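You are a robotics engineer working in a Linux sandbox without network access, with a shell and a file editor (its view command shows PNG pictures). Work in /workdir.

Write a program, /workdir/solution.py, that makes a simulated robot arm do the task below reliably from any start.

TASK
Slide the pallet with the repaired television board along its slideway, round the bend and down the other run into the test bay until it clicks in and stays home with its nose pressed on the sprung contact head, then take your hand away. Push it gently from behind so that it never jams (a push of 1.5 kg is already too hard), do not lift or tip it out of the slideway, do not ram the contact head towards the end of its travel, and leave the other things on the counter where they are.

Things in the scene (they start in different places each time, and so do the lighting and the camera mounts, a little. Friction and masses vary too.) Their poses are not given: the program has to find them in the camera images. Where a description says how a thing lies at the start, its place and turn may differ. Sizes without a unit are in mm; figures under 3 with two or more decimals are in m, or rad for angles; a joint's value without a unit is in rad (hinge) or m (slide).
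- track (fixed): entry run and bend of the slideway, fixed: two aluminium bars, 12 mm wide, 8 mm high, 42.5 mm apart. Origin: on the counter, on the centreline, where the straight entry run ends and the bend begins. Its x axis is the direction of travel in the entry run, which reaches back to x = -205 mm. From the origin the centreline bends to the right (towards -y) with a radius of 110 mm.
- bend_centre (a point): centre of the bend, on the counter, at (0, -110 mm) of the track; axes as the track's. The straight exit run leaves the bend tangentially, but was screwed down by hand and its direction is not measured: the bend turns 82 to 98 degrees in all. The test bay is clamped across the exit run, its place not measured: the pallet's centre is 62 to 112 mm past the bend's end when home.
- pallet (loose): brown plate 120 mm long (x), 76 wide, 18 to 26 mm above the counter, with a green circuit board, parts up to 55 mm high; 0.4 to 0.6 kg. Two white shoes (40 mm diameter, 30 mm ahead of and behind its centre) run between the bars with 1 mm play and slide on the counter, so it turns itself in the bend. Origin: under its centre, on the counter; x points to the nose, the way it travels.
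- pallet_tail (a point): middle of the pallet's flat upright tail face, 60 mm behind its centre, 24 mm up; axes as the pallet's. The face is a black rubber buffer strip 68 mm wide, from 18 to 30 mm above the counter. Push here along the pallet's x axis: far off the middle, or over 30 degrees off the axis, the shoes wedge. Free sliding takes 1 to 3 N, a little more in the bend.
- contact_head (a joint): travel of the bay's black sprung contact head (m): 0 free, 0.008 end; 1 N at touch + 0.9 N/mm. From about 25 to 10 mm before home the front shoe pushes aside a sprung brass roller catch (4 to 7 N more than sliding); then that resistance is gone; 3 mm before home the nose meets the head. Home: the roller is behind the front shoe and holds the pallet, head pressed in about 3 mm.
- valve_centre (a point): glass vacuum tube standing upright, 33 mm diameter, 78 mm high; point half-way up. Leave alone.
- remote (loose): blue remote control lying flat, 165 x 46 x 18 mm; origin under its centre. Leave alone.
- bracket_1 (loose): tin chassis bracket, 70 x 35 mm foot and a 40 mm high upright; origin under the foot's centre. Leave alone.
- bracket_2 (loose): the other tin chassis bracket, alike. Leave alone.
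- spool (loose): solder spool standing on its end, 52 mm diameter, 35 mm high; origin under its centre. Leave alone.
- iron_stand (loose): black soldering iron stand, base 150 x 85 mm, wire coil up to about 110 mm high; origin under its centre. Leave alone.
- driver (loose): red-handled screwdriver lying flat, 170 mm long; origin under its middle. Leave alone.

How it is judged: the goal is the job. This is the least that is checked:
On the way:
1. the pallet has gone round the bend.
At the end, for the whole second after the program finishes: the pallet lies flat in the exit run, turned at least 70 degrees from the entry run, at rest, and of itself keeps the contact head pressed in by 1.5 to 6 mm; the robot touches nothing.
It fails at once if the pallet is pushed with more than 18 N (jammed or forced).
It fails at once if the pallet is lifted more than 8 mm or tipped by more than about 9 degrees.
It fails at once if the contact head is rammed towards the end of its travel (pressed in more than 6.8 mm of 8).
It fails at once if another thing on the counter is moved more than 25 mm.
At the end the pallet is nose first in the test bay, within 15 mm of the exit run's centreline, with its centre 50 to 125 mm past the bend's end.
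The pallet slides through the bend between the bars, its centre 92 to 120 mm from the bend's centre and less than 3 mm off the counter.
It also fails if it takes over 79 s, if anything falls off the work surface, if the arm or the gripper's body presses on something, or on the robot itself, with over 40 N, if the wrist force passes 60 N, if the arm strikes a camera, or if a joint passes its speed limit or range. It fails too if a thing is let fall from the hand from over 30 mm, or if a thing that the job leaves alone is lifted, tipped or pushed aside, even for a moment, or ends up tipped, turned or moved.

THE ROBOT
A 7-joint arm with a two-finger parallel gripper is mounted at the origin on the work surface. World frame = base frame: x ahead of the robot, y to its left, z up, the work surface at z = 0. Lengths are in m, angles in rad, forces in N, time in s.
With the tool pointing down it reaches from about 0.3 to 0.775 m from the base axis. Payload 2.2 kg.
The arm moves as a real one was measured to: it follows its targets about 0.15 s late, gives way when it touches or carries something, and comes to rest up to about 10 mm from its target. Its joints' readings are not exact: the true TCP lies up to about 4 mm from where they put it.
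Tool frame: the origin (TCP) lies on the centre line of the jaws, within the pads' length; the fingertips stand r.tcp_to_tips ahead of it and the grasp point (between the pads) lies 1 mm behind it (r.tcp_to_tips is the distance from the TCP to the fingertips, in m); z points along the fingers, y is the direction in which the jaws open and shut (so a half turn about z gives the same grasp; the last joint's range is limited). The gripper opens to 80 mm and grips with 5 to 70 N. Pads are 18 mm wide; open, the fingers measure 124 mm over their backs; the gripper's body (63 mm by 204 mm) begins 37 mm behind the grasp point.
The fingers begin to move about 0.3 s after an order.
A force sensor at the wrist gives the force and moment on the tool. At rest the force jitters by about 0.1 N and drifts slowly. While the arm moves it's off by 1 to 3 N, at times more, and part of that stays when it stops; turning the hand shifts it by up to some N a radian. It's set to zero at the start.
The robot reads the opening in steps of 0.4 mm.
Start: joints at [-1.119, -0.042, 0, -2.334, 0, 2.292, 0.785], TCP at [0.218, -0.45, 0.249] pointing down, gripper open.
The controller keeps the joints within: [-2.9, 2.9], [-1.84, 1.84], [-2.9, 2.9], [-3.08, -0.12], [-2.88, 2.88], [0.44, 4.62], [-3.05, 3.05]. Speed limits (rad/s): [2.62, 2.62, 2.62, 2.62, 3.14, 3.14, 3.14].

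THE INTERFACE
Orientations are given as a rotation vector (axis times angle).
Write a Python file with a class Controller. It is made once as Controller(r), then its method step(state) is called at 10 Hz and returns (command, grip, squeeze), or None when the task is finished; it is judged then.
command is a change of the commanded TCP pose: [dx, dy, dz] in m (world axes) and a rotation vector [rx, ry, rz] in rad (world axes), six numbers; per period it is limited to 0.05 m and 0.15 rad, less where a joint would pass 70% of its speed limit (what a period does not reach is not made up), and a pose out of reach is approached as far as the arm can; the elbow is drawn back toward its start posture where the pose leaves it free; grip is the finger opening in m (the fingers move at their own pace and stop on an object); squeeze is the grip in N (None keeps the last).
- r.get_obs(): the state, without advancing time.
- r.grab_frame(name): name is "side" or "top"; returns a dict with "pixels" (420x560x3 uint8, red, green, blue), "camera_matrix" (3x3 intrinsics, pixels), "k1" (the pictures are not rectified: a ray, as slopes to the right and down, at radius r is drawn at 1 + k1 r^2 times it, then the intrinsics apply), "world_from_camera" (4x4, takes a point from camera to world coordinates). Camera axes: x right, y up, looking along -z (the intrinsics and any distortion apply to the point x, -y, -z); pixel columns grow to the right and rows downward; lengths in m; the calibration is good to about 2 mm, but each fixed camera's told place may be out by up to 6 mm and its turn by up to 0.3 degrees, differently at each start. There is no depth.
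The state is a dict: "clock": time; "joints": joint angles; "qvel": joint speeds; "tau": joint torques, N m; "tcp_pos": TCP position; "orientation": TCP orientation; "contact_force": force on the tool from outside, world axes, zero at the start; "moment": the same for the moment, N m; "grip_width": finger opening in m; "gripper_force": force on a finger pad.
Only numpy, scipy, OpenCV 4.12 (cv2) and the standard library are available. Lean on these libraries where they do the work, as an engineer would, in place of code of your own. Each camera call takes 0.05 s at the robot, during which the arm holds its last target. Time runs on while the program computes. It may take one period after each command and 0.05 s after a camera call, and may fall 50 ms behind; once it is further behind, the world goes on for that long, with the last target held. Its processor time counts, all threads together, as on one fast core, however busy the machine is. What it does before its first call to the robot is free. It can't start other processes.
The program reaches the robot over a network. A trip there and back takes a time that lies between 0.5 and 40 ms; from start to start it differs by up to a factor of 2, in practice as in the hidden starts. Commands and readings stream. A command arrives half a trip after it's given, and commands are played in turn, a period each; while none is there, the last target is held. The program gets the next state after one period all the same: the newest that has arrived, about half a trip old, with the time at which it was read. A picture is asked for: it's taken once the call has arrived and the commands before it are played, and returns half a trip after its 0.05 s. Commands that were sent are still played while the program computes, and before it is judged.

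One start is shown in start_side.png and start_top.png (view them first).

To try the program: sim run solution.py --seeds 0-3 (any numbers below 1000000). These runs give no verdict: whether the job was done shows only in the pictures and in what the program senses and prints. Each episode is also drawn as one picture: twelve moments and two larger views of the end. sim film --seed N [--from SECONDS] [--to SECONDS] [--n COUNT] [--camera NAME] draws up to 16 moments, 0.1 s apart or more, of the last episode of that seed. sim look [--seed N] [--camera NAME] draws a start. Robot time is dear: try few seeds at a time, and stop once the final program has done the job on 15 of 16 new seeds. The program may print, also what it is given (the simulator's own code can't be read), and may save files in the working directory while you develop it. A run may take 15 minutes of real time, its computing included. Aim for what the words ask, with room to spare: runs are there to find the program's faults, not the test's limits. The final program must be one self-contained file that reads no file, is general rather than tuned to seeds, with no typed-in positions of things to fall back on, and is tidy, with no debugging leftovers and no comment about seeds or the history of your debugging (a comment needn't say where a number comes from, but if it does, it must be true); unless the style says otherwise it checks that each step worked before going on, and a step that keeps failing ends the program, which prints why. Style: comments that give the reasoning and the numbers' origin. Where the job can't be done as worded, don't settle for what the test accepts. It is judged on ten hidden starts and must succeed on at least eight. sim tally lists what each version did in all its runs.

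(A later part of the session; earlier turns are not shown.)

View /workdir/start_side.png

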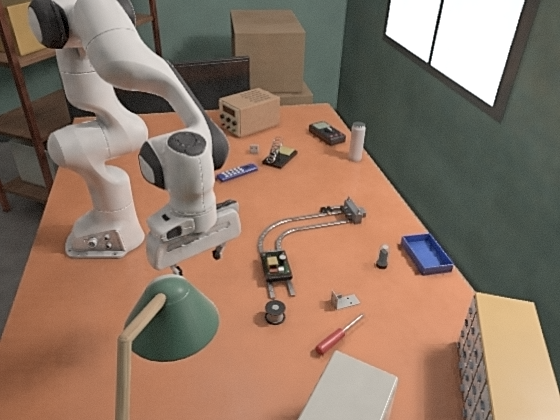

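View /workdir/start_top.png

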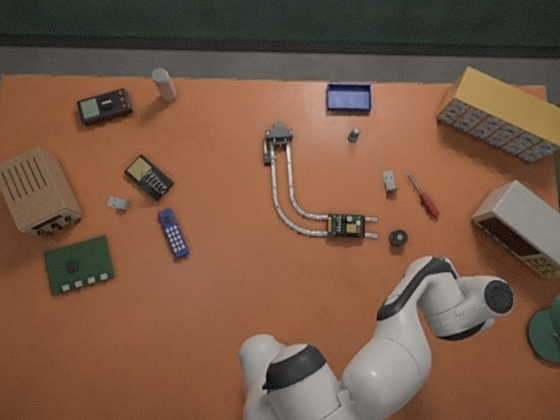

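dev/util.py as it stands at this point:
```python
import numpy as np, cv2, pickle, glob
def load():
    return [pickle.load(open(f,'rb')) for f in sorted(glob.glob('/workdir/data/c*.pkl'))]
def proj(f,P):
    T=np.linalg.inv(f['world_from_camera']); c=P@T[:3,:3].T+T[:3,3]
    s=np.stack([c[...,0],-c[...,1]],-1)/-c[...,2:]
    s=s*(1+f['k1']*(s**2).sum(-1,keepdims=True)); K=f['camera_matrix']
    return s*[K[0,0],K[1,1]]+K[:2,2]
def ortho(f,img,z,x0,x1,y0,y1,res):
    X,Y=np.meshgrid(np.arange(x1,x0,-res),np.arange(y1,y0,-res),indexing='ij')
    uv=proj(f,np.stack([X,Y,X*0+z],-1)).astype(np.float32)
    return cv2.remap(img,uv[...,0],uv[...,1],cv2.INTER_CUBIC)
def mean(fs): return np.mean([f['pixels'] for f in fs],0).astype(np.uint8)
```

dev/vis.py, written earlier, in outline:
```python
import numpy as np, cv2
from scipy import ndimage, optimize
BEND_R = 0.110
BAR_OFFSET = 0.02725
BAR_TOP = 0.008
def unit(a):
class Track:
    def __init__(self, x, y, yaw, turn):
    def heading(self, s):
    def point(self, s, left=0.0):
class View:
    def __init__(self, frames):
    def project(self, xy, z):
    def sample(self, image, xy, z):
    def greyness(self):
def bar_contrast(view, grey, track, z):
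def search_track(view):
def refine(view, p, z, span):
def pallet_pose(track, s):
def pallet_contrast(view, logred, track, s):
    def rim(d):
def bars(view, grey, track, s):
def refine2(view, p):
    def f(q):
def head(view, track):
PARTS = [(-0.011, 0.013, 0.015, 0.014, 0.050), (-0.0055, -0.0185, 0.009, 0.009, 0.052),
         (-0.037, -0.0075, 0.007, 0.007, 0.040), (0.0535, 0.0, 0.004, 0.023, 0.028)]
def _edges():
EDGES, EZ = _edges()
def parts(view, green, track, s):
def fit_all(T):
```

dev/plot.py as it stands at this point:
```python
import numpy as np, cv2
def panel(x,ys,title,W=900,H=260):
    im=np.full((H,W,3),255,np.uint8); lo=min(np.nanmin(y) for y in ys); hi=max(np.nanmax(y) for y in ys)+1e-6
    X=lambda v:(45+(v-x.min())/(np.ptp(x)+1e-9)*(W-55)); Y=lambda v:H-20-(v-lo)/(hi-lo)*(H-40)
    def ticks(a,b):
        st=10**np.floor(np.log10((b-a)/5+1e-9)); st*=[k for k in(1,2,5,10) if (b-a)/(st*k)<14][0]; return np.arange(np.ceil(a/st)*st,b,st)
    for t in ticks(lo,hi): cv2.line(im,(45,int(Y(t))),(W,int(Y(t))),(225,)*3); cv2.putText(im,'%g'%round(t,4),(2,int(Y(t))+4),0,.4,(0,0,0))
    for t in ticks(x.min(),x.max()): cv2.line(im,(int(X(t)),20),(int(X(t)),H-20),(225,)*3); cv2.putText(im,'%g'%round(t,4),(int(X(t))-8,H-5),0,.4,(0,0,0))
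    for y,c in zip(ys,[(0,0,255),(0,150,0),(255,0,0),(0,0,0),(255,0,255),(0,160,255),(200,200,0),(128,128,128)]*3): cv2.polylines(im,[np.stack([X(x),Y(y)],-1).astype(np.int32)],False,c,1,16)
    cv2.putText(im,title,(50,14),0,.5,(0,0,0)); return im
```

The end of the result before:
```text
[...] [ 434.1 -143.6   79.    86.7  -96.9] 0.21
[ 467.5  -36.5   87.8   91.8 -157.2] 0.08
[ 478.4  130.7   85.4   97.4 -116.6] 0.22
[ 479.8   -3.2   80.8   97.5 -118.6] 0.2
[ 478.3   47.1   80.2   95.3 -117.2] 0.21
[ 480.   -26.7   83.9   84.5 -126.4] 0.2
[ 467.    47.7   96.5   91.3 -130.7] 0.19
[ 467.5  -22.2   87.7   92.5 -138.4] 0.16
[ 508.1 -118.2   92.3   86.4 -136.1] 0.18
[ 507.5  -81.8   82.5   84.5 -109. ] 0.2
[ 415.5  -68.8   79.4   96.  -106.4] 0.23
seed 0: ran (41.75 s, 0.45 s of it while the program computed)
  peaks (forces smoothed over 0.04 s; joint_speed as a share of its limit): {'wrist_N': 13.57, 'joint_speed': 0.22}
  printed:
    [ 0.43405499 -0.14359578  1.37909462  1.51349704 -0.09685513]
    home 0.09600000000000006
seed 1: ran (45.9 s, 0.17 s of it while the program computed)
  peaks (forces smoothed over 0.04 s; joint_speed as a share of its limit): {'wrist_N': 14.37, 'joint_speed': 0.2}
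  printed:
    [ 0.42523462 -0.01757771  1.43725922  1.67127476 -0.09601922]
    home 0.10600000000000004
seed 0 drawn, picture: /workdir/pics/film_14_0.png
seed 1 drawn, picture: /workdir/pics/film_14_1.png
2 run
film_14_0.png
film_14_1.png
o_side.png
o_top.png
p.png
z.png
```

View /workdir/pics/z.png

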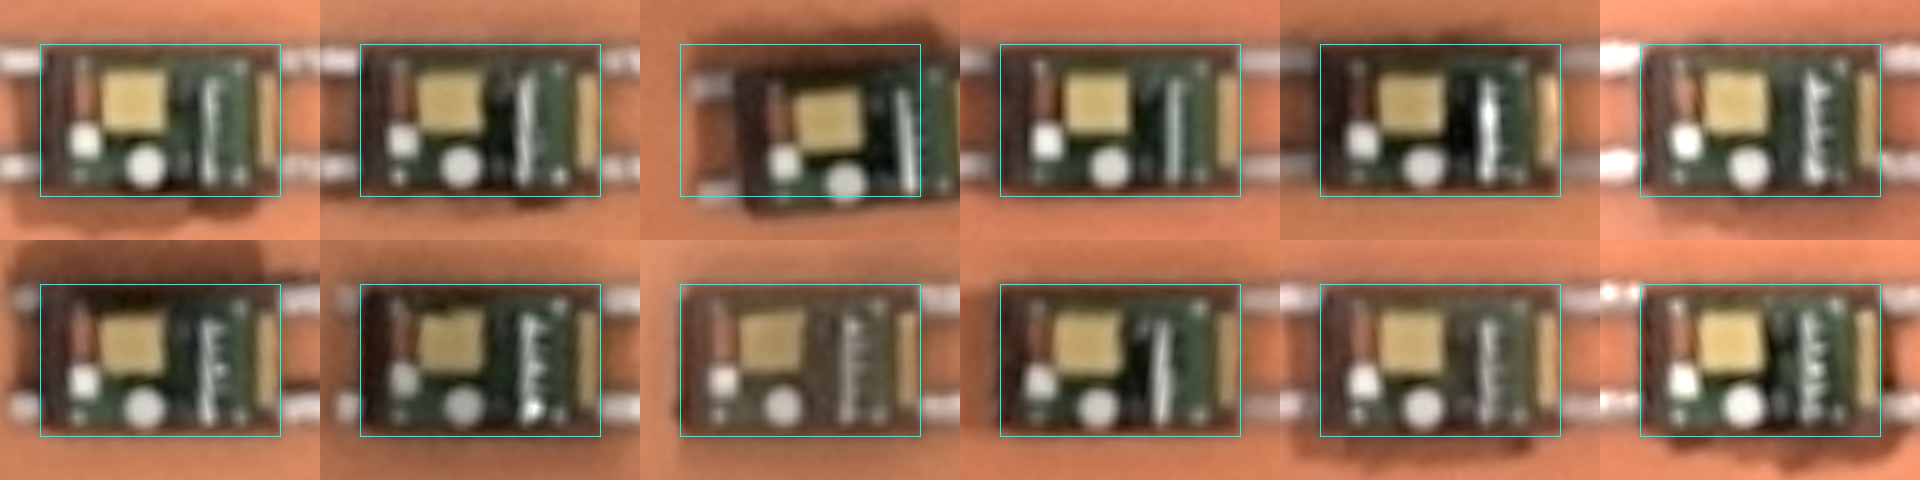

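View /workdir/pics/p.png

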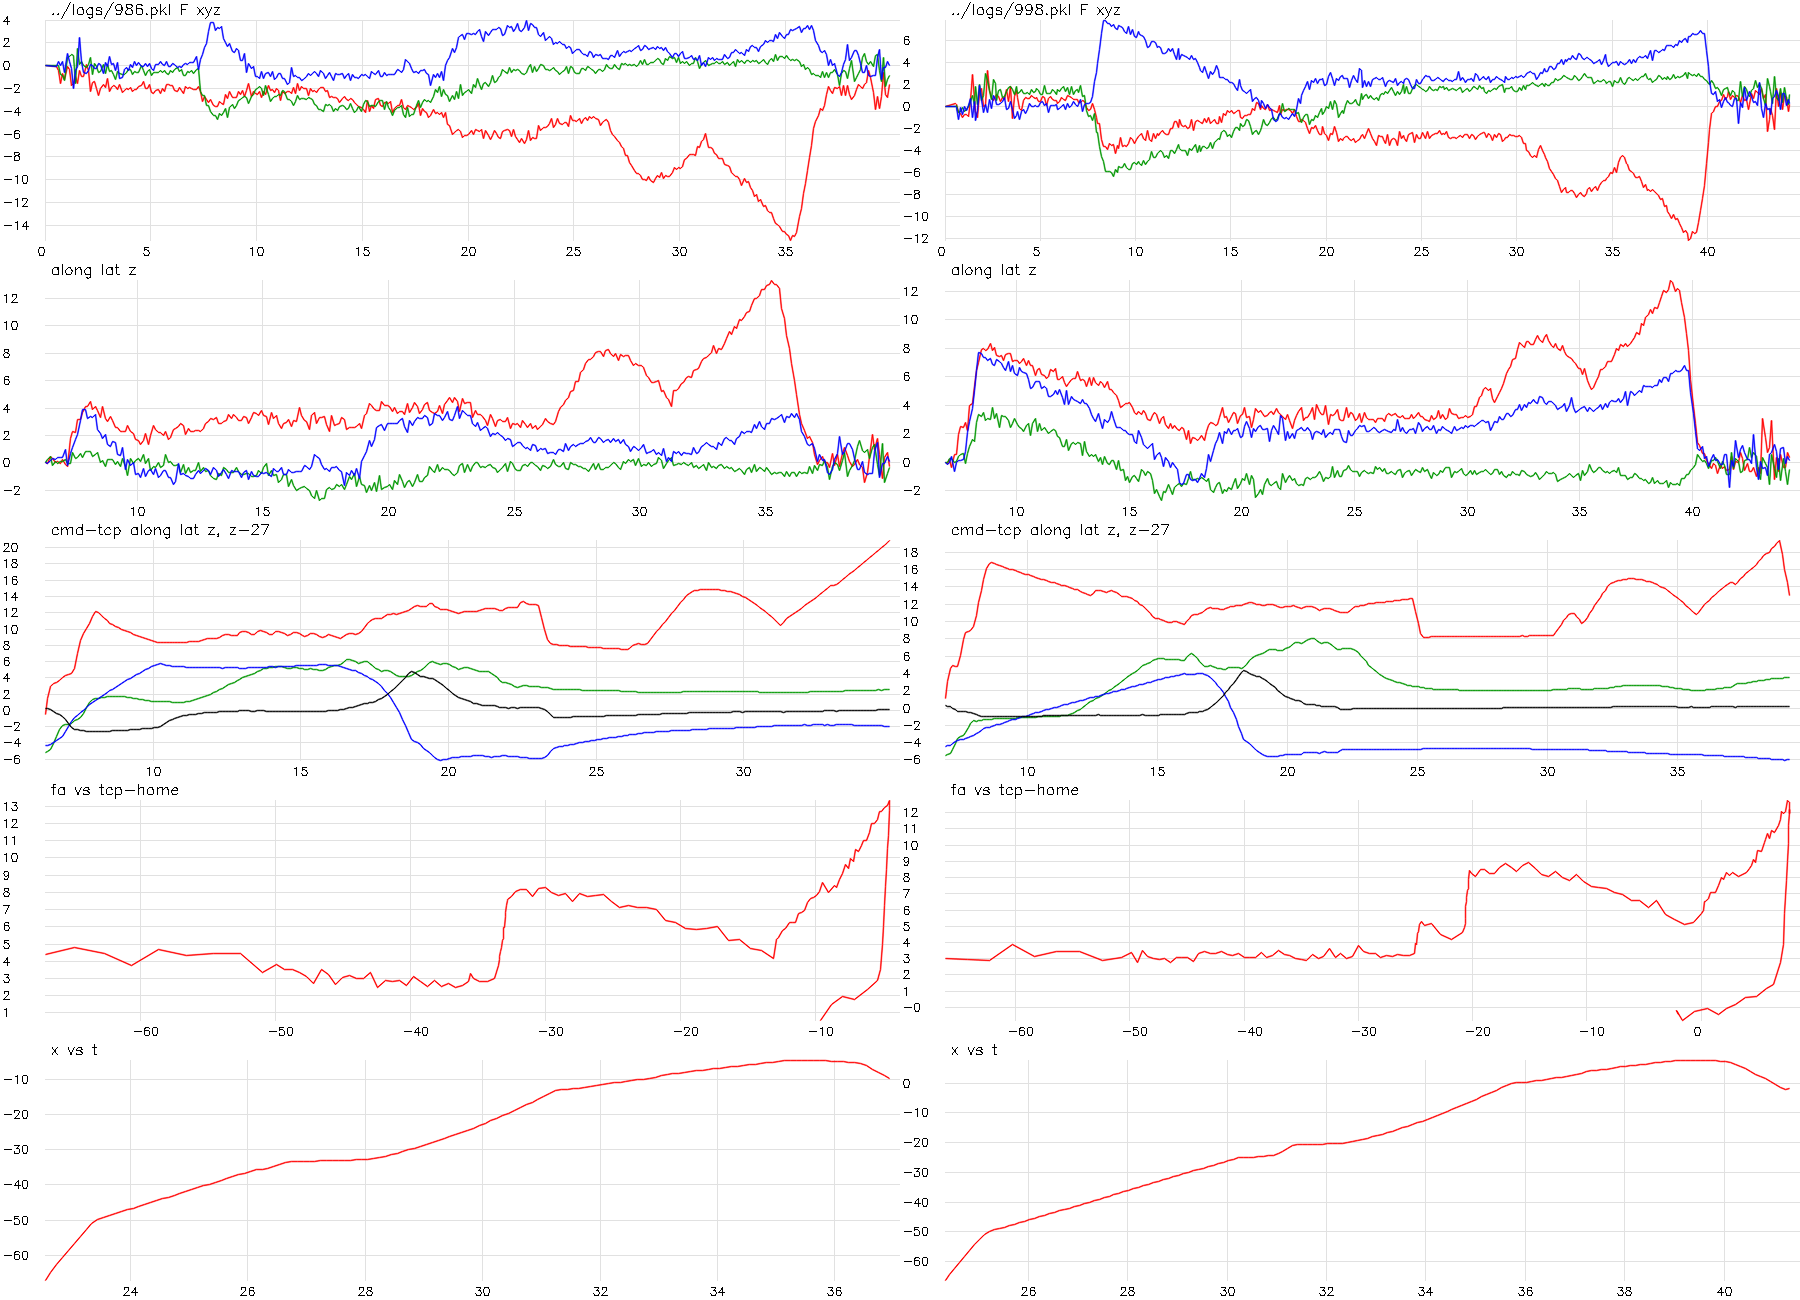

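```bash
cd /workdir/dev; cat > v5.py <<'E'
from util import *; from vis import *
D=load(); acc=[]; rows=[]
for d in D:
    T=View(d['top']); v,c=fit_all(T); tr=Track(*v[:4])
    a,b=np.meshgrid(np.arange(-.45,.4,.001),np.arange(.2,-.45,-.001))
    pts=tr.origin+a[...,None]*unit(tr.yaw)+b[...,None]*unit(tr.yaw+np.pi/2)
    im=np.stack([T.sample(T.rgb[...,k],pts,.02) for k in range(3)],-1); acc.append(im)
    a,b=np.meshgrid(np.arange(.05,.26,.0005),np.arange(.065,-.065,-.0005)); pts=tr.point(tr.bend_end+a,b)
    rows.append(np.stack([T.sample(T.rgb[...,k],pts,.04) for k in range(3)],-1))
for f in sorted(glob.glob('../logs/*.pkl')):
    L=pickle.load(open(f,'rb')); tr=Track(*L['v'][:4]); pts=tr.point(tr.bend_end+a,b)
    for fr in L['fr']:
        T=View(fr); rows.append(np.stack([T.sample(T.rgb[...,k],pts,.04) for k in range(3)],-1))
acc=np.array(acc); g=acc[...,0]-acc[...,2]; i=g.argmin(0); m=np.take_along_axis(acc,i[None,...,None],0)[0]
cv2.imwrite('../pics/m.png',m[...,::-1].astype(np.uint8))
cv2.imwrite('../pics/z.png',np.clip(np.vstack([np.hstack(rows[i:i+4]) for i in (0,4,8,12)])[...,::-1]*1.3,0,255).astype(np.uint8))
E
python3 v5.py
```

View /workdir/pics/film_14_0.png

View /workdir/pics/m.png

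View /workdir/pics/z.png

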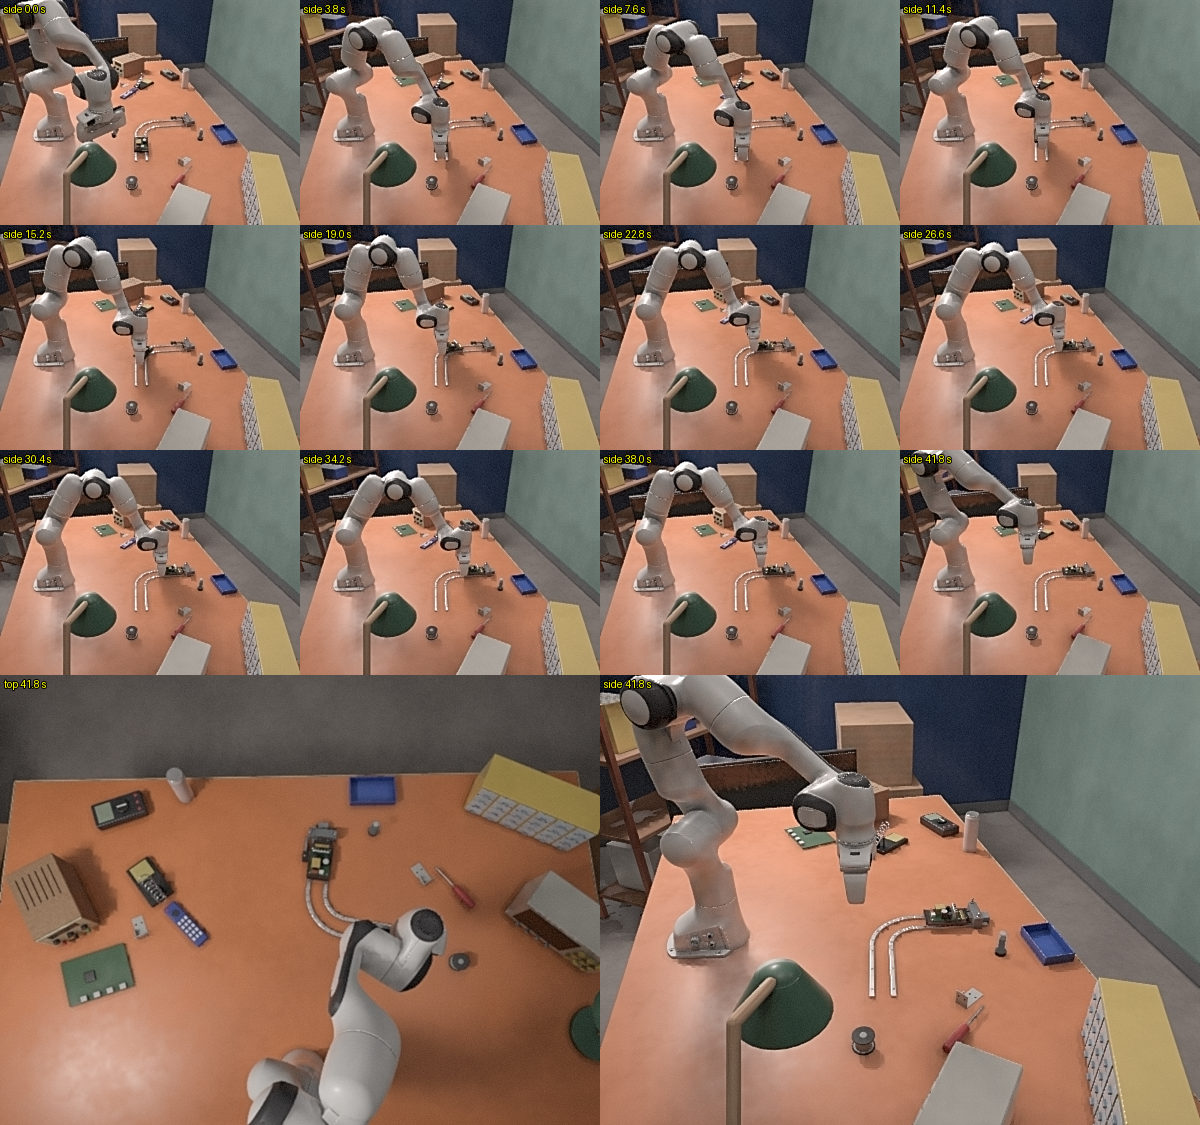

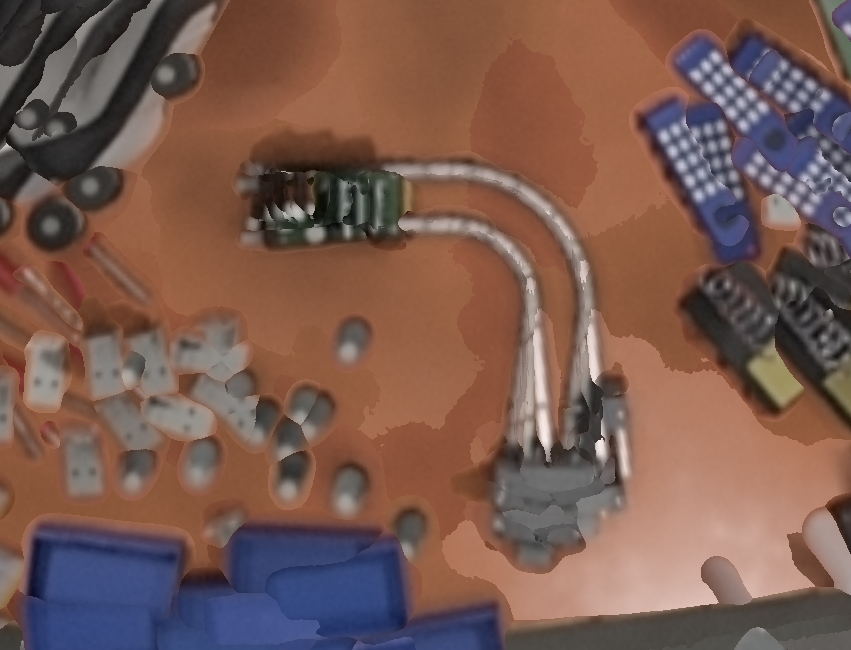

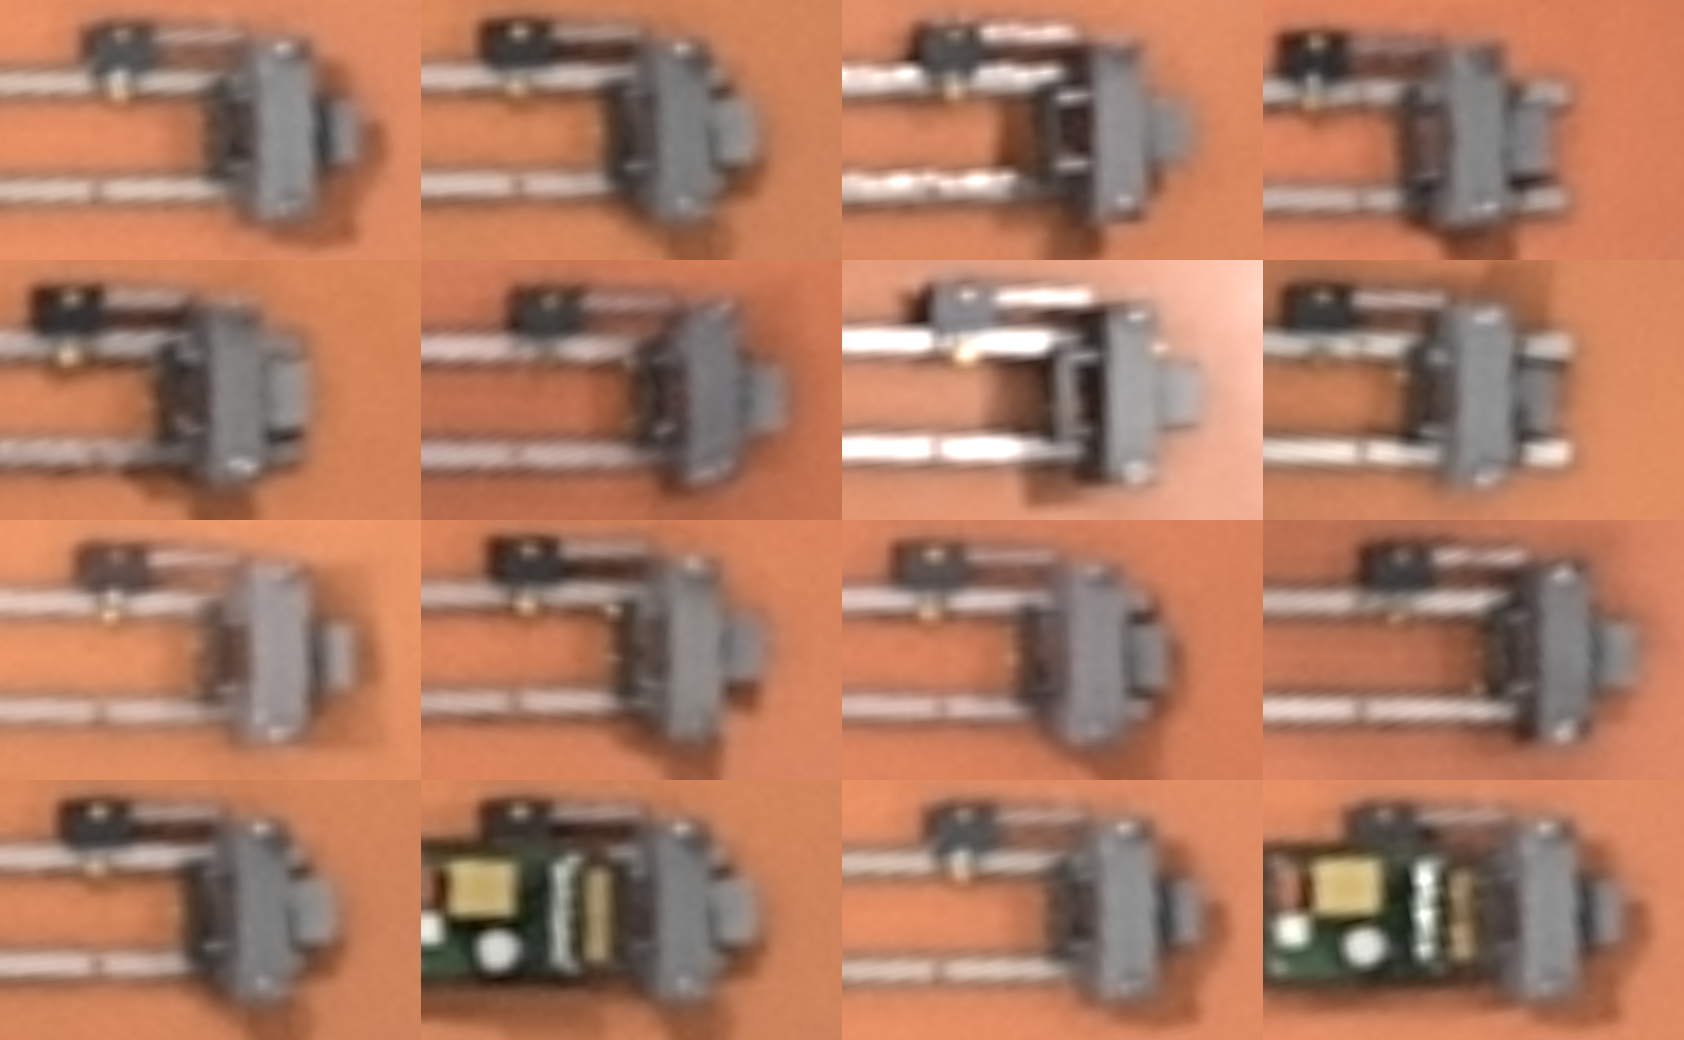

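```bash
cd /workdir; cat > solution.py <<'E'
"""Push the pallet along its slideway, round the bend and home into the test bay.

The top camera gives the slideway, the pallet and the bay. The shut fingers then follow the path
of the pallet's tail, giving way sideways and vertically so that the push stays along its axis.
The camera's mount may put things some 10 mm out and the contact head allows only a few, so home
is found by feel: first the roller catch, then the head.

Places on the slideway are arc lengths s along its centreline, 0 where the bend begins.
Units are m, rad, N and s.
"""
import cv2
import numpy as np
from scipy import ndimage, optimize
from scipy.spatial.transform import Rotation

PERIOD = 0.1

# Sizes from the task's description.
BEND_RADIUS = 0.110
BAR_OFFSET = (0.0425 + 0.012) / 2     # centreline to the middle of a bar
BAR_TOP = 0.008
ENTRY_START = -0.205
HOME_RANGE = (0.062, 0.112)           # pallet's centre past the bend's end
SHOE = 0.030                          # pallet's centre to a shoe's
TAIL = 0.060                          # pallet's centre to its tail face

# Bright parts on the dark pallet, as measured in the pictures:
# x, y, half length, half width, height.
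PALLET_PARTS = [(-0.0110, 0.0130, 0.015, 0.014, 0.050),    # yellow transformer
                (-0.0055, -0.0185, 0.009, 0.009, 0.052),   # capacitor
                (-0.0370, -0.0075, 0.007, 0.007, 0.040),   # white block
                (0.0535, 0.0000, 0.004, 0.023, 0.028)]     # gold strip on the nose
# The bay's grey block, as measured in the pictures.
BLOCK_LENGTH = 0.026
BLOCK_TOP = 0.040
BLOCK_AHEAD = 0.080                   # pallet's centre at home to the block's near edge

# The tail face spans 18 to 30 mm and the gripper's body begins 46 mm above the fingertips. With
# the tips at 19 mm they still meet the face, and the body still clears the 55 mm parts, when the
# arm is its full 4 mm out.
TIP_HEIGHT = 0.019
FINGER_HALF = 0.009                   # the shut fingertips are roughly an 18 mm square
CLEAR_HEIGHT = 0.14                   # above the tallest loose thing (110 mm)
SQUEEZE = 40.0

SLIDE_SPEED = 0.016
FEEL_SPEED = 0.004
JAM_FORCE = 9.0                       # three times the most that free sliding takes
MAX_FORCE = 13.0                      # sliding and catch take 10 N at most; 14.7 N is too hard
SEAT_DEPTH = 0.0035                   # head's travel aimed at: home is about 3 mm, 6 mm too much


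class Failure(Exception):
    """A step did not work; the message says why."""


def unit(angle):
    return np.stack([np.cos(angle), np.sin(angle)], -1)


def left_of(axis):
    return axis[..., ::-1] * [-1, 1]


def flat(xy):
    return np.append(xy, 0.0)


class Track:
    """The slideway's centreline: a straight, a right-hand bend through `turn`, a straight."""

    def __init__(self, x, y, yaw, turn):
        self.yaw, self.turn = yaw, turn
        self.centre = np.array([x, y]) - BEND_RADIUS * left_of(unit(yaw))
        self.bend_end = BEND_RADIUS * turn

    def point(self, s, left=0.0):
        in_bend = np.clip(s, 0, self.bend_end)
        along = unit(self.yaw - in_bend / BEND_RADIUS)
        return (self.centre + np.asarray(BEND_RADIUS + np.asarray(left))[..., None] * left_of(along)
                + np.asarray(s - in_bend)[..., None] * along)

    def pallet(self, s):
        """Centre and axis of the pallet at s: it lies along the chord between its shoes."""
        rear, front = self.point(s - SHOE), self.point(s + SHOE)
        chord = front - rear
        return (rear + front) / 2, chord / np.linalg.norm(chord, axis=-1, keepdims=True)


class View:
    """The mean of a few frames of one camera, sampled at places in the world."""

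    def __init__(self, frames):
        self.calibration = frames[0]
        red, green, self.blue = np.moveaxis(
            np.mean([f["pixels"] for f in frames], 0, dtype=np.float32), 2, 0)
        # Low on the orange counter, lit or shaded, and near 1 on grey things.
        self.grey = np.minimum((self.blue + 10) / (red + 10), 1.0)
        self.brightness = np.sqrt(green / 255)

    def sample(self, image, xy, z):
        pose, intrinsics = self.calibration["world_from_camera"], self.calibration["camera_matrix"]
        world = np.concatenate([xy, np.broadcast_to(z, xy.shape[:-1])[..., None]], -1)
        camera = (world - pose[:3, 3]) @ pose[:3, :3]
        slope = camera[..., :2] * [1, -1] / -camera[..., 2:]
        slope *= 1 + self.calibration["k1"] * (slope ** 2).sum(-1, keepdims=True)
        pixel = slope * np.diag(intrinsics)[:2] + intrinsics[:2, 2]
        return ndimage.map_coordinates(image, [pixel[..., 1], pixel[..., 0]], order=1, mode="nearest")


def part_edges():
    """Pairs of points just inside and just outside the parts' outlines, and their heights."""
    pairs, heights = [], []
    for x, y, half_x, half_y, height in PALLET_PARTS:
        half = np.array([half_x, half_y])
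        for normal in unit(np.arange(4) * np.pi / 2):
            tangent = left_of(normal)
            reach = abs(half @ tangent)
            for along in np.arange(0.003 - reach, reach - 0.002, 0.004):
                edge = [x, y] + half * normal + along * tangent
                pairs.append([edge - 0.0025 * normal, edge + 0.0025 * normal])
                heights.append([height])
    return np.array(pairs), np.array(heights)


EDGE_PAIRS, EDGE_HEIGHTS = part_edges()


def pallet_contrast(view, track, s, left=0.0):
    """How much brighter the parts are than their surroundings, if the pallet is at s."""
    centre, axis = track.pallet(s)
    places = centre + (EDGE_PAIRS + [0, left]) @ np.array([axis, left_of(axis)])
    return np.mean(view.sample(view.brightness, places, EDGE_HEIGHTS) @ [1, -1])


def bar_contrast(view, track, s):
    """How much greyer the bars are than the counter on both sides of them, over the places s."""
    left = np.add.outer([-BAR_OFFSET, BAR_OFFSET], [-0.013, -0.003, 0, 0.003, 0.013])
    grey = view.sample(view.grey, track.point(s[:, None, None], left), BAR_TOP)
    return np.mean(grey @ [-1 / 2, 1 / 3, 1 / 3, 1 / 3, -1 / 2])


def maximise(score, guess, steps):
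    """Nelder-Mead from `guess`, restarted once in case the simplex collapses early."""
    best = np.zeros(len(guess))
    for _ in range(2):
        simplex = best + np.vstack([np.zeros(len(best)), np.eye(len(best))])
        best = optimize.minimize(lambda q: -score(guess + q * steps), best, method="Nelder-Mead",
                                 options={"initial_simplex": simplex, "xatol": 0.02}).x
    return guess + best * steps


def search_track(view):
    """Rough x, y, yaw and turn: match the two bent bars, at every yaw, to a plan of the counter."""
    cell = 0.004
    xs, ys = np.arange(0.1, 1.0, cell), np.arange(-0.6, 0.6, cell)
    plan = view.sample(view.grey, np.stack(np.meshgrid(xs, ys, indexing="ij"), -1), BAR_TOP)
    ridges = cv2.morphologyEx(plan, cv2.MORPH_TOPHAT, np.ones((6, 6), np.uint8))
    ridges = cv2.GaussianBlur(np.minimum(ridges, 0.25), (0, 0), 1.0)
    s = np.arange(-0.04, 0.25, cell / 2)[:, None]
    matches = []
    for yaw in np.radians(np.arange(0, 360, 4)):
        bars = Track(0, 0, yaw, np.pi / 2).point(s, [-BAR_OFFSET, BAR_OFFSET]).reshape(-1, 2)
        cells = np.round(bars / cell).astype(int)
        corner = cells.min(0) - 4
        template = np.zeros(cells.max(0) - corner + 5, np.float32)
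        template[tuple((cells - corner).T)] = 1
        match = cv2.matchTemplate(ridges, cv2.GaussianBlur(template, (0, 0), 1.0), cv2.TM_CCOEFF_NORMED)
        _, score, _, (column, row) = cv2.minMaxLoc(match)
        matches.append((score, xs[0] + cell * (row - corner[0]), ys[0] + cell * (column - corner[1]), yaw))
    return np.array([*max(matches)[1:], np.pi / 2])


def search_pallet(view, track, first, last):
    """The pallet's place between two values of s, allowing for a track that is a little askew."""
    contrast, s = max((pallet_contrast(view, track, s, left), s)
                      for s in np.arange(first, last, 0.002) for left in np.linspace(-0.016, 0.016, 9))
    if contrast < 0.11:    # the pallet scores about 0.2, a false match under 0.1
        raise Failure("the pallet is not to be seen where it should be on the slideway")
    return s


def find_track_and_pallet(view):
    """The track and the pallet's place on it.

    The pallet hides most of the entry run, so its parts help to fix that run's direction.
    """
    steps = np.array([0.004, 0.004, 0.04, 0.04, 0.004])
    bare = np.arange(-0.04, 0.26, 0.003)
    fit = maximise(lambda p: bar_contrast(view, Track(*p), bare), search_track(view), steps[:4])
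    start = search_pallet(view, Track(*fit), ENTRY_START, 0.0)
    bare = np.arange(ENTRY_START + 0.005, 0.27, 0.003)
    bare = bare[abs(bare - start) > TAIL + 0.01]

    def score(p):
        return bar_contrast(view, Track(*p[:4]), bare) + pallet_contrast(view, Track(*p[:4]), p[4]) / 2

    fit = maximise(score, np.append(fit, start), steps)
    track = Track(*fit[:4])
    # The bars score about 0.3; the bend turns 82 to 98 degrees.
    if bar_contrast(view, track, bare) < 0.1 or not 78 < np.degrees(track.turn) < 102:
        raise Failure("the slideway is not to be seen")
    return track, fit[4]


def find_home(view, track):
    """The pallet's place at home, from the bay's grey block that follows the black head."""
    edges = track.bend_end + BLOCK_AHEAD + np.arange(HOME_RANGE[0] - 0.012, HOME_RANGE[1] + 0.012, 0.0005)

    def mean_blue(first, last):
        s = edges[:, None, None] + np.linspace(first, last, 12)[:, None]
        places = track.point(s, np.linspace(-0.016, 0.016, 9))
        return view.sample(view.blue, places, BLOCK_TOP).mean((1, 2))

    contrast = 1 - mean_blue(-0.010, 0) / mean_blue(0, BLOCK_LENGTH)
    best = np.argmax(contrast)
    if contrast[best] < 0.1:
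        raise Failure("the test bay is not to be seen")
    return edges[best] - BLOCK_AHEAD


def find_standoff(view, track, start):
    """How far behind the tail to come down: 25 mm, or midway if something stands close behind."""
    s = np.arange(ENTRY_START - 0.015, ENTRY_START - 0.080, -0.002)
    grey = view.sample(view.grey, track.point(s[:, None], np.linspace(-0.016, 0.016, 9)), 0.03)
    counter = np.median(view.sample(view.grey, track.point(np.linspace(0, track.bend_end, 20)), 0.0))
    taken = s[grey.max(1) > (counter + 1) / 2]
    gap = start - TAIL - taken[0] if len(taken) else np.inf
    return float(np.clip((gap - 2 * FINGER_HALF) / 2, 0.012, 0.025))


class PushPath:
    """Where the TCP belongs, and the pallet's axis, for each place of the pallet.

    The hand keeps one yaw all the way, its long side along the entry run: turning it would upset
    the force sensor and sweep its 204 mm body over things beside the track. So one corner of the
    fingertips pushes all round the bend, and the TCP trails that corner. On the straights a whole
    side of the fingertips lies on the tail, so there the TCP is brought half-way to the middle.
    """

    def __init__(self, track, height):
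        self.s = np.arange(ENTRY_START - 0.05, track.bend_end + HOME_RANGE[1] + 0.08, 0.0005)
        centres, self.axes = track.pallet(self.s)
        turned = np.clip(self.s / track.bend_end, 0, 1)[:, None]
        trail = FINGER_HALF * ((1 - turned / 2) * self.axes[0] + (1 + turned) / 2 * self.axes[-1])
        self.points = centres - TAIL * self.axes - trail
        self.height = height

    def point(self, s):
        return np.array([*(np.interp(s, self.s, c) for c in self.points.T), self.height])

    def axis(self, s):
        return flat([np.interp(s, self.s, c) for c in self.axes.T])

    def progress(self, tcp, near):
        """The place of a pallet whose tail the fingers touch with the TCP here."""
        close = abs(self.s - near) < 0.05
        ahead = ((self.points[close] - tcp[:2]) * self.axes[close]).sum(1)
        return np.interp(0.0, ahead, self.s[close])


class BayFeeler:
    """Reads the catch and the head from how far the hand lags behind its target.

    The arm gives way by about 1.4 mm per N, and at a steady speed that lag is a much quieter
    measure of the push than the wrist sensor. It leaps where the front shoe meets the roller,
    falls steadily as the shoe rounds it, and rises again from where the nose meets the head.
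    """

    def __init__(self):
        self.places, self.lags = [], []
        self.catch = self.head = None

    def update(self, place, lag):
        self.places.append(place)
        self.lags.append(lag)
        places, lags = np.array(self.places), np.array(self.lags)
        if self.catch is None:
            if lag - lags[places > place - 0.010].min() > 0.0042:
                self.catch = place
        elif self.head is None:
            beyond = np.flatnonzero(places > self.catch + 0.014)
            if len(beyond):
                least = beyond[np.argmin(lags[beyond])]
                if lag - lags[least] > 0.0015:
                    self.head = places[least]

    def goal(self):
        if self.catch is None:
            return np.inf
        return min(self.catch + 0.025, np.inf if self.head is None else self.head + SEAT_DEPTH)


class Controller:
    """Each step of the job is a generator that yields one command a period."""

    def __init__(self, r):
        self.r = r
        self.state = None
        self.target = self.attitude = None    # the commanded pose
        self.force_zero = np.zeros(3)
        self.path = None
        self.lead = None                      # the place on the path that is commanded
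        self.trim = np.zeros(3)               # added to the path to make up for the arm's friction
        self.commands = self.run()

    def step(self, state):
        self.state = state
        return next(self.commands, None)

    @property
    def tcp(self):
        return np.asarray(self.state["tcp_pos"])

    @property
    def force(self):
        return self.state["contact_force"] - self.force_zero

    @property
    def place(self):
        return self.path.progress(self.tcp, self.lead)

    def run(self):
        self.target, self.attitude = self.tcp, Rotation.from_rotvec(self.state["orientation"])
        rest = self.target, self.attitude
        try:
            track, start, home, standoff = self.look(self.survey)
            self.path = PushPath(track, TIP_HEIGHT + self.r.tcp_to_tips)
            yield from self.come_down(track, start - standoff)
            yield from self.slide(home - 0.055)
            depth = yield from self.seat(home)
            yield from self.withdraw()
            yield from self.move(rest[0], 0.2, rest[1])
            self.look(lambda view: self.confirm(view, track, home))
            print(f"Done: the pallet is home and holds the head in by about {depth * 1000:.1f} mm.")
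        except Failure as failure:
            print(f"Stopped: {failure}.")
            if self.target[2] < CLEAR_HEIGHT / 2:
                yield from self.withdraw()

    # Looking

    def look(self, read):
        """Apply `read` to a fresh view from the top camera, up to three times."""
        for tries_left in (2, 1, 0):
            try:
                return read(View([self.r.grab_frame("top") for _ in range(4)]))
            except Failure:
                if not tries_left:
                    raise

    @staticmethod
    def survey(view):
        track, start = find_track_and_pallet(view)
        return track, start, find_home(view, track), find_standoff(view, track, start)

    @staticmethod
    def confirm(view, track, home):
        miss = search_pallet(view, track, home - 0.06, home + 0.02) - home
        if abs(miss) > 0.008:
            raise Failure(f"the camera shows the pallet {miss * 1000:+.0f} mm from home")

    # Moving

    def command(self, target, attitude=None):
        attitude = self.attitude if attitude is None else attitude
        change = np.concatenate([target - self.target, (attitude * self.attitude.inv()).as_rotvec()])
        self.target, self.attitude = target, attitude
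        return change, 0.0, SQUEEZE

    def move(self, goal, speed, attitude=None):
        """A straight move with a soft start and end; `speed` is its mean."""
        origin, first = self.target, self.attitude
        turn = np.zeros(3) if attitude is None else (attitude * first.inv()).as_rotvec()
        duration = max(np.linalg.norm(goal - origin) / speed, np.linalg.norm(turn) / 0.6)
        for phase in np.linspace(0, np.pi, int(duration / PERIOD) + 3)[1:]:
            share = (1 - np.cos(phase)) / 2
            yield self.command(origin + share * (goal - origin), Rotation.from_rotvec(share * turn) * first)

    def settle(self, goal, periods):
        """Work off the error that joint friction leaves, and zero the force while nothing touches."""
        forces = []
        for period in range(periods):
            forces.append(self.state["contact_force"])
            yield self.command(self.target + (0.2 if period > 1 else 0.0) * (goal - self.tcp))
        self.force_zero = np.mean(forces[-5:], 0)

    def follow(self, speed):
        """One period along the path, held to it as by weak springs.

        The fingers cling to the rubber, so any error in the path would lever on the pallet. The
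        trim integrates both the distance from the path and the force across it; the ratio of the
        gains makes springs of 0.2 N/mm sideways and 1 N/mm vertically. The fingers bear down by
        about 1 N so that they don't lift the tail.
        """
        self.lead += speed * PERIOD
        place = self.place
        error = self.path.point(place) - self.tcp
        side = flat(left_of(self.path.axis(place)[:2]))
        self.trim += side * (0.06 * error @ side + 0.0003 * self.force @ side)
        self.trim[2] += 0.3 * error[2] + 0.0003 * (self.force[2] - 1.0)
        return self.command(self.path.point(self.lead) + self.trim + [0, 0, 0.6 * error[2]])

    def withdraw(self):
        """Back off the tail before rising, or the fingers would drag it up."""
        yield from self.move(self.target - 0.025 * self.path.axis(self.lead), 0.025)
        yield from self.move(np.append(self.target[:2], CLEAR_HEIGHT), 0.1)

    # The job

    def come_down(self, track, place):
        """Set the shut fingers down behind the tail, further back if they land on something."""
        attitude = Rotation.from_euler("xz", [np.pi, track.yaw - np.pi / 2])
        for self.lead in (place, place - 0.010):
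            goal = self.path.point(self.lead)
            above = goal + [0, 0, 0.050]
            yield from self.move(np.append(goal[:2], CLEAR_HEIGHT), 0.15, attitude)
            yield from self.move(above, 0.08)
            yield from self.settle(above, 10)
            for command in self.move(self.target + goal - above, 0.025):
                yield command
                if self.force[2] > 5.0:
                    break
            else:
                yield from self.settle(goal, 8)
                if np.linalg.norm(self.tcp - goal) < 0.006:
                    self.trim = self.target - goal
                    return
        yield from self.move(np.append(self.target[:2], CLEAR_HEIGHT), 0.1)
        raise Failure("the fingers could not get down behind the pallet")

    def slide(self, until):
        """Push the pallet round the bend; if it sticks, let go and take it up afresh."""
        jams = 0
        while self.place < until:
            yield self.follow(SLIDE_SPEED)
            if np.linalg.norm(self.force) > JAM_FORCE:
                jams += 1
                if jams == 3:
                    raise Failure("the pallet keeps jamming in the slideway")
                for _ in range(10):
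                    yield self.follow(-0.025)

    def seat(self, home):
        """Creep through the catch on to the head; returns how far the pallet holds the head in."""
        feeler = BayFeeler()
        axis = self.path.axis(home)
        while self.place < feeler.goal():
            if np.linalg.norm(self.force) > MAX_FORCE:
                raise Failure("the pallet takes too much force at the bay")
            if feeler.catch is None and self.place > home - 0.005:
                raise Failure("the catch was not felt where the camera shows it")
            feeler.update(self.place, (self.target - self.tcp) @ axis)
            yield self.follow(FEEL_SPEED)
        self.feeler = feeler
        if feeler.head is None:
            raise Failure("the contact head was not felt beyond the catch")
        rest = yield from self.touch_again(axis)
        return rest - feeler.head

    def touch_again(self, axis):
        """Let go of the pallet, then feel lightly for where it has stayed."""
        pushed = self.place
        while self.place > pushed - 0.007:
            yield self.follow(-0.015)
        while self.place < pushed + 0.001 and -self.force @ axis < 3:
            yield self.follow(FEEL_SPEED)
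        return self.place
E
cat > dev/tail.py <<'E'

import pickle, os, sys
_Base = Controller
class Controller(_Base):
    def __init__(s, r):
        super().__init__(r); s.log=[]; s.views=[]; s.info={}
    def look(s, read):
        def rd(view):
            s.views.append(view); out=read(view)
            if out: s.info=dict(track=(*(out[0].point(0.0)),out[0].yaw,out[0].turn),start=out[1],home=out[2],standoff=out[3]); s.tr=out[0]
            return out
        return super().look(rd)
    def step(s, st):
        out=super().step(st)
        g=s.commands; names=[]
        while g is not None and g.gi_frame is not None: names.append(g.gi_code.co_name); g=g.gi_yieldfrom
        e=dict(st,cmd=s.target.copy(),tag='/'.join(names[1:]),F=s.force.copy())
        if s.lead is not None:
            p=s.place; e.update(place=p,lead=s.lead,u=s.path.axis(p),ref=s.path.point(p))
        s.log.append(e)
        if out is None:
            I=s.info
            if I and len(s.views)>1:
                v=s.views[-1]; ss=I['home']+np.arange(-.03,.015,.0002)
                c=[max(pallet_contrast(v,s.tr,a,l) for l in (-.002,0,.002)) for a in ss]; I['seen']=ss[np.argmax(c)]
                print('seen-home %.1f contrast %.2f'%((I['seen']-I['home'])*1e3,max(c)))
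            name='%d'%(I['track'][1]*1e3+1000) if I else 'x%d'%os.getpid(); print('log',name)
            pickle.dump(dict(log=s.log,info=I,views=[v.__dict__ for v in s.views]),open('/workdir/logs/%s.pkl'%name,'wb'))
        return out
E
cat > dev/v6.py <<'E'
import sys; sys.path.insert(0,'..')
from util import *; from solution import *; import time
D=load(); rows=[]
for d in D:
    t=time.process_time(); T=View(d['top']); tr,s0,h,so=Controller.survey(T)
    print('%.1f %.1f s0 %.1f home %.1f so %.1f c %.2f t %.2f'%(np.degrees(tr.yaw),np.degrees(tr.turn),s0*1e3,(h-tr.bend_end)*1e3,so*1e3,pallet_contrast(T,tr,s0),time.process_time()-t))
    a,b=np.meshgrid(np.arange(0,.14,.0005),np.arange(.065,-.065,-.0005)); rgb=mean(d['top']).astype(np.float32)
    im=np.stack([T.sample(rgb[...,k],tr.point(h+a,b),.04) for k in range(3)],-1); im[::3,160]=255; im[::3,212]=255; rows.append(im)
cv2.imwrite('../pics/z.png',np.clip(np.vstack([np.hstack(rows[i:i+4]) for i in (0,4,8)])[...,::-1]*1.3,0,255).astype(np.uint8))
E
cat > dev/p2.py <<'E'
from plot import *; import pickle,sys
cols=[]; W=1900//len(sys.argv[1:])
for f in sys.argv[1:]:
    D=pickle.load(open(f,'rb')); L=D['log']; I=D['info']; A=lambda k,L:np.array([l[k] for l in L])
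    P=[l for l in L if l['tag'].startswith(('slide','seat'))]; u=A('u',P); n=np.c_[-u[:,1],u[:,0],u[:,2]]; t=A('clock',P)
    F=A('F',P); fa=-(F*u).sum(1); e=(A('tcp_pos',P)-A('ref',P))*1e3; lag=((A('cmd',P)-A('tcp_pos',P))*u).sum(1)*1e3
    m=np.array([l['tag'].startswith('seat') for l in P]); x=(A('place',P)-I['home'])*1e3
    cols.append(np.vstack([panel(A('clock',L),list(A('contact_force',L).T),f+' F xyz',W),panel(t,[fa,(F*n).sum(1),F[:,2]],'along lat z',W),
      panel(t,[(e*n).sum(1),e[:,2]],'err lat z',W),panel(x[m],[fa[m],lag[m]],'fa,lag vs tcp-home',W,420)]))
cv2.imwrite('/workdir/pics/p.png',np.hstack(cols))
E
cd dev; python3 v6.py
```

View /workdir/pics/z.png

```text
82.5 95.8 s0 -95.8 home 94.5 so 25.0 c 0.21 t 0.99
79.1 86.8 s0 -96.7 home 75.0 so 25.0 c 0.21 t 0.67
92.0 95.3 s0 -118.1 home 97.5 so 25.0 c 0.20 t 0.54
85.4 97.5 s0 -116.5 home 50.0 so 25.0 c 0.22 t 0.52
80.9 97.7 s0 -118.2 home 73.0 so 25.0 c 0.20 t 0.49
80.4 95.4 s0 -116.8 home 94.0 so 25.0 c 0.22 t 0.38
84.0 84.6 s0 -126.1 home 101.0 so 25.0 c 0.20 t 0.39
96.6 91.5 s0 -130.4 home 54.5 so 25.0 c 0.19 t 0.41
87.7 92.6 s0 -138.1 home 90.0 so 25.0 c 0.16 t 0.39
92.5 86.5 s0 -135.8 home 78.5 so 25.0 c 0.18 t 0.45
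82.5 84.6 s0 -109.0 home 71.0 so 25.0 c 0.20 t 0.46
79.4 96.1 s0 -106.4 home 101.0 so 25.0 c 0.23 t 0.50
```

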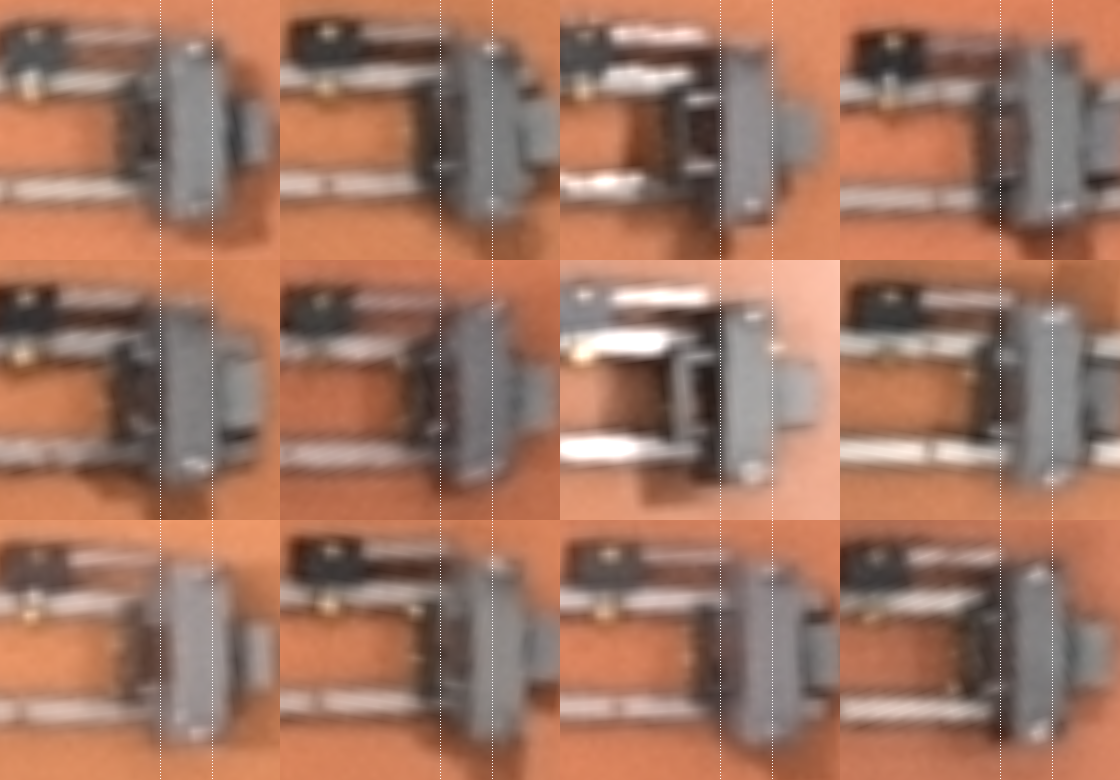

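```bash
cd /workdir; python3 - <<'E'
s=open('solution.py').read()
a=s.index("# The bay's grey block"); b=s.index("# The tail face spans")
s=s[:a]+'''# Bright spots on the bay, as measured in the pictures from the pallet's centre at home: x, y, height.
BAY_SPOTS = np.array([(0.020, 0.020, 0.012),     # brass roller
                      (0.020, 0.048, 0.016),     # screw on the roller's housing
                      (0.091, 0.039, 0.040),     # screws on the block behind the head
                      (0.091, -0.039, 0.040)])

'''+s[b:]
a=s.index("def find_home"); b=s.index("def find_standoff")
s=s[:a]+'''def find_home(view, track):
    """The pallet's place at home. The bay's edges shift with the light, so its spots are used."""
    homes = track.bend_end + np.arange(HOME_RANGE[0] - 0.012, HOME_RANGE[1] + 0.012, 0.0005)
    x, y, z = BAY_SPOTS.T
    sideways = np.linspace(-0.002, 0.002, 3)[:, None, None]

    def brightness(ahead):
        return view.sample(view.brightness, track.point(homes[:, None] + x + ahead, y + sideways), z)

    spots = brightness(0.0) - np.maximum(brightness(-0.006), brightness(0.006))
    contrast = spots.max(0).mean(1)
    best = np.argmax(contrast)
    DBG.append((homes - track.bend_end, contrast))
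    if contrast[best] < 0.02:
        raise Failure("the test bay is not to be seen")
    return homes[best]
DBG=[]

'''+s[b:]
s=s.replace("red, green, self.blue","red, green, blue").replace("self.blue + 10","blue + 10")
open('solution.py','w').write(s)
E
cd dev; sed -i 's/im\[::3,160\]=255; im\[::3,212\]=255; rows/im[::3,182]=255; x,c=DBG[-1]; print("   ",c.max().round(3),c[abs(x-x[c.argmax()])>.006].max().round(3)); rows/' v6.py; python3 v6.py
```

View /workdir/pics/z.png

```text
82.5 95.8 s0 -95.8 home 99.0 so 25.0 c 0.21 t 0.77
    0.075 0.004
79.1 86.8 s0 -96.7 home 87.5 so 25.0 c 0.21 t 0.52
    0.08 0.003
92.0 95.3 s0 -118.1 home 98.5 so 25.0 c 0.20 t 0.53
    0.057 0.01
85.4 97.5 s0 -116.5 home 64.0 so 25.0 c 0.22 t 0.50
    0.048 0.007
80.9 97.7 s0 -118.2 home 74.0 so 25.0 c 0.20 t 0.45
    0.068 0.004
80.4 95.4 s0 -116.8 home 103.5 so 25.0 c 0.22 t 0.37
    0.037 0.018
84.0 84.6 s0 -126.1 home 103.5 so 25.0 c 0.20 t 0.38
    0.049 0.002
96.6 91.5 s0 -130.4 home 66.5 so 25.0 c 0.19 t 0.39
    0.034 0.003
87.7 92.6 s0 -138.1 home 95.5 so 25.0 c 0.16 t 0.39
    0.047 0.002
92.5 86.5 s0 -135.8 home 92.5 so 25.0 c 0.18 t 0.36
    0.077 0.0
82.5 84.6 s0 -109.0 home 83.5 so 25.0 c 0.20 t 0.43
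    0.069 0.001
79.4 96.1 s0 -106.4 home 108.5 so 25.0 c 0.23 t 0.44
    0.074 0.012
```

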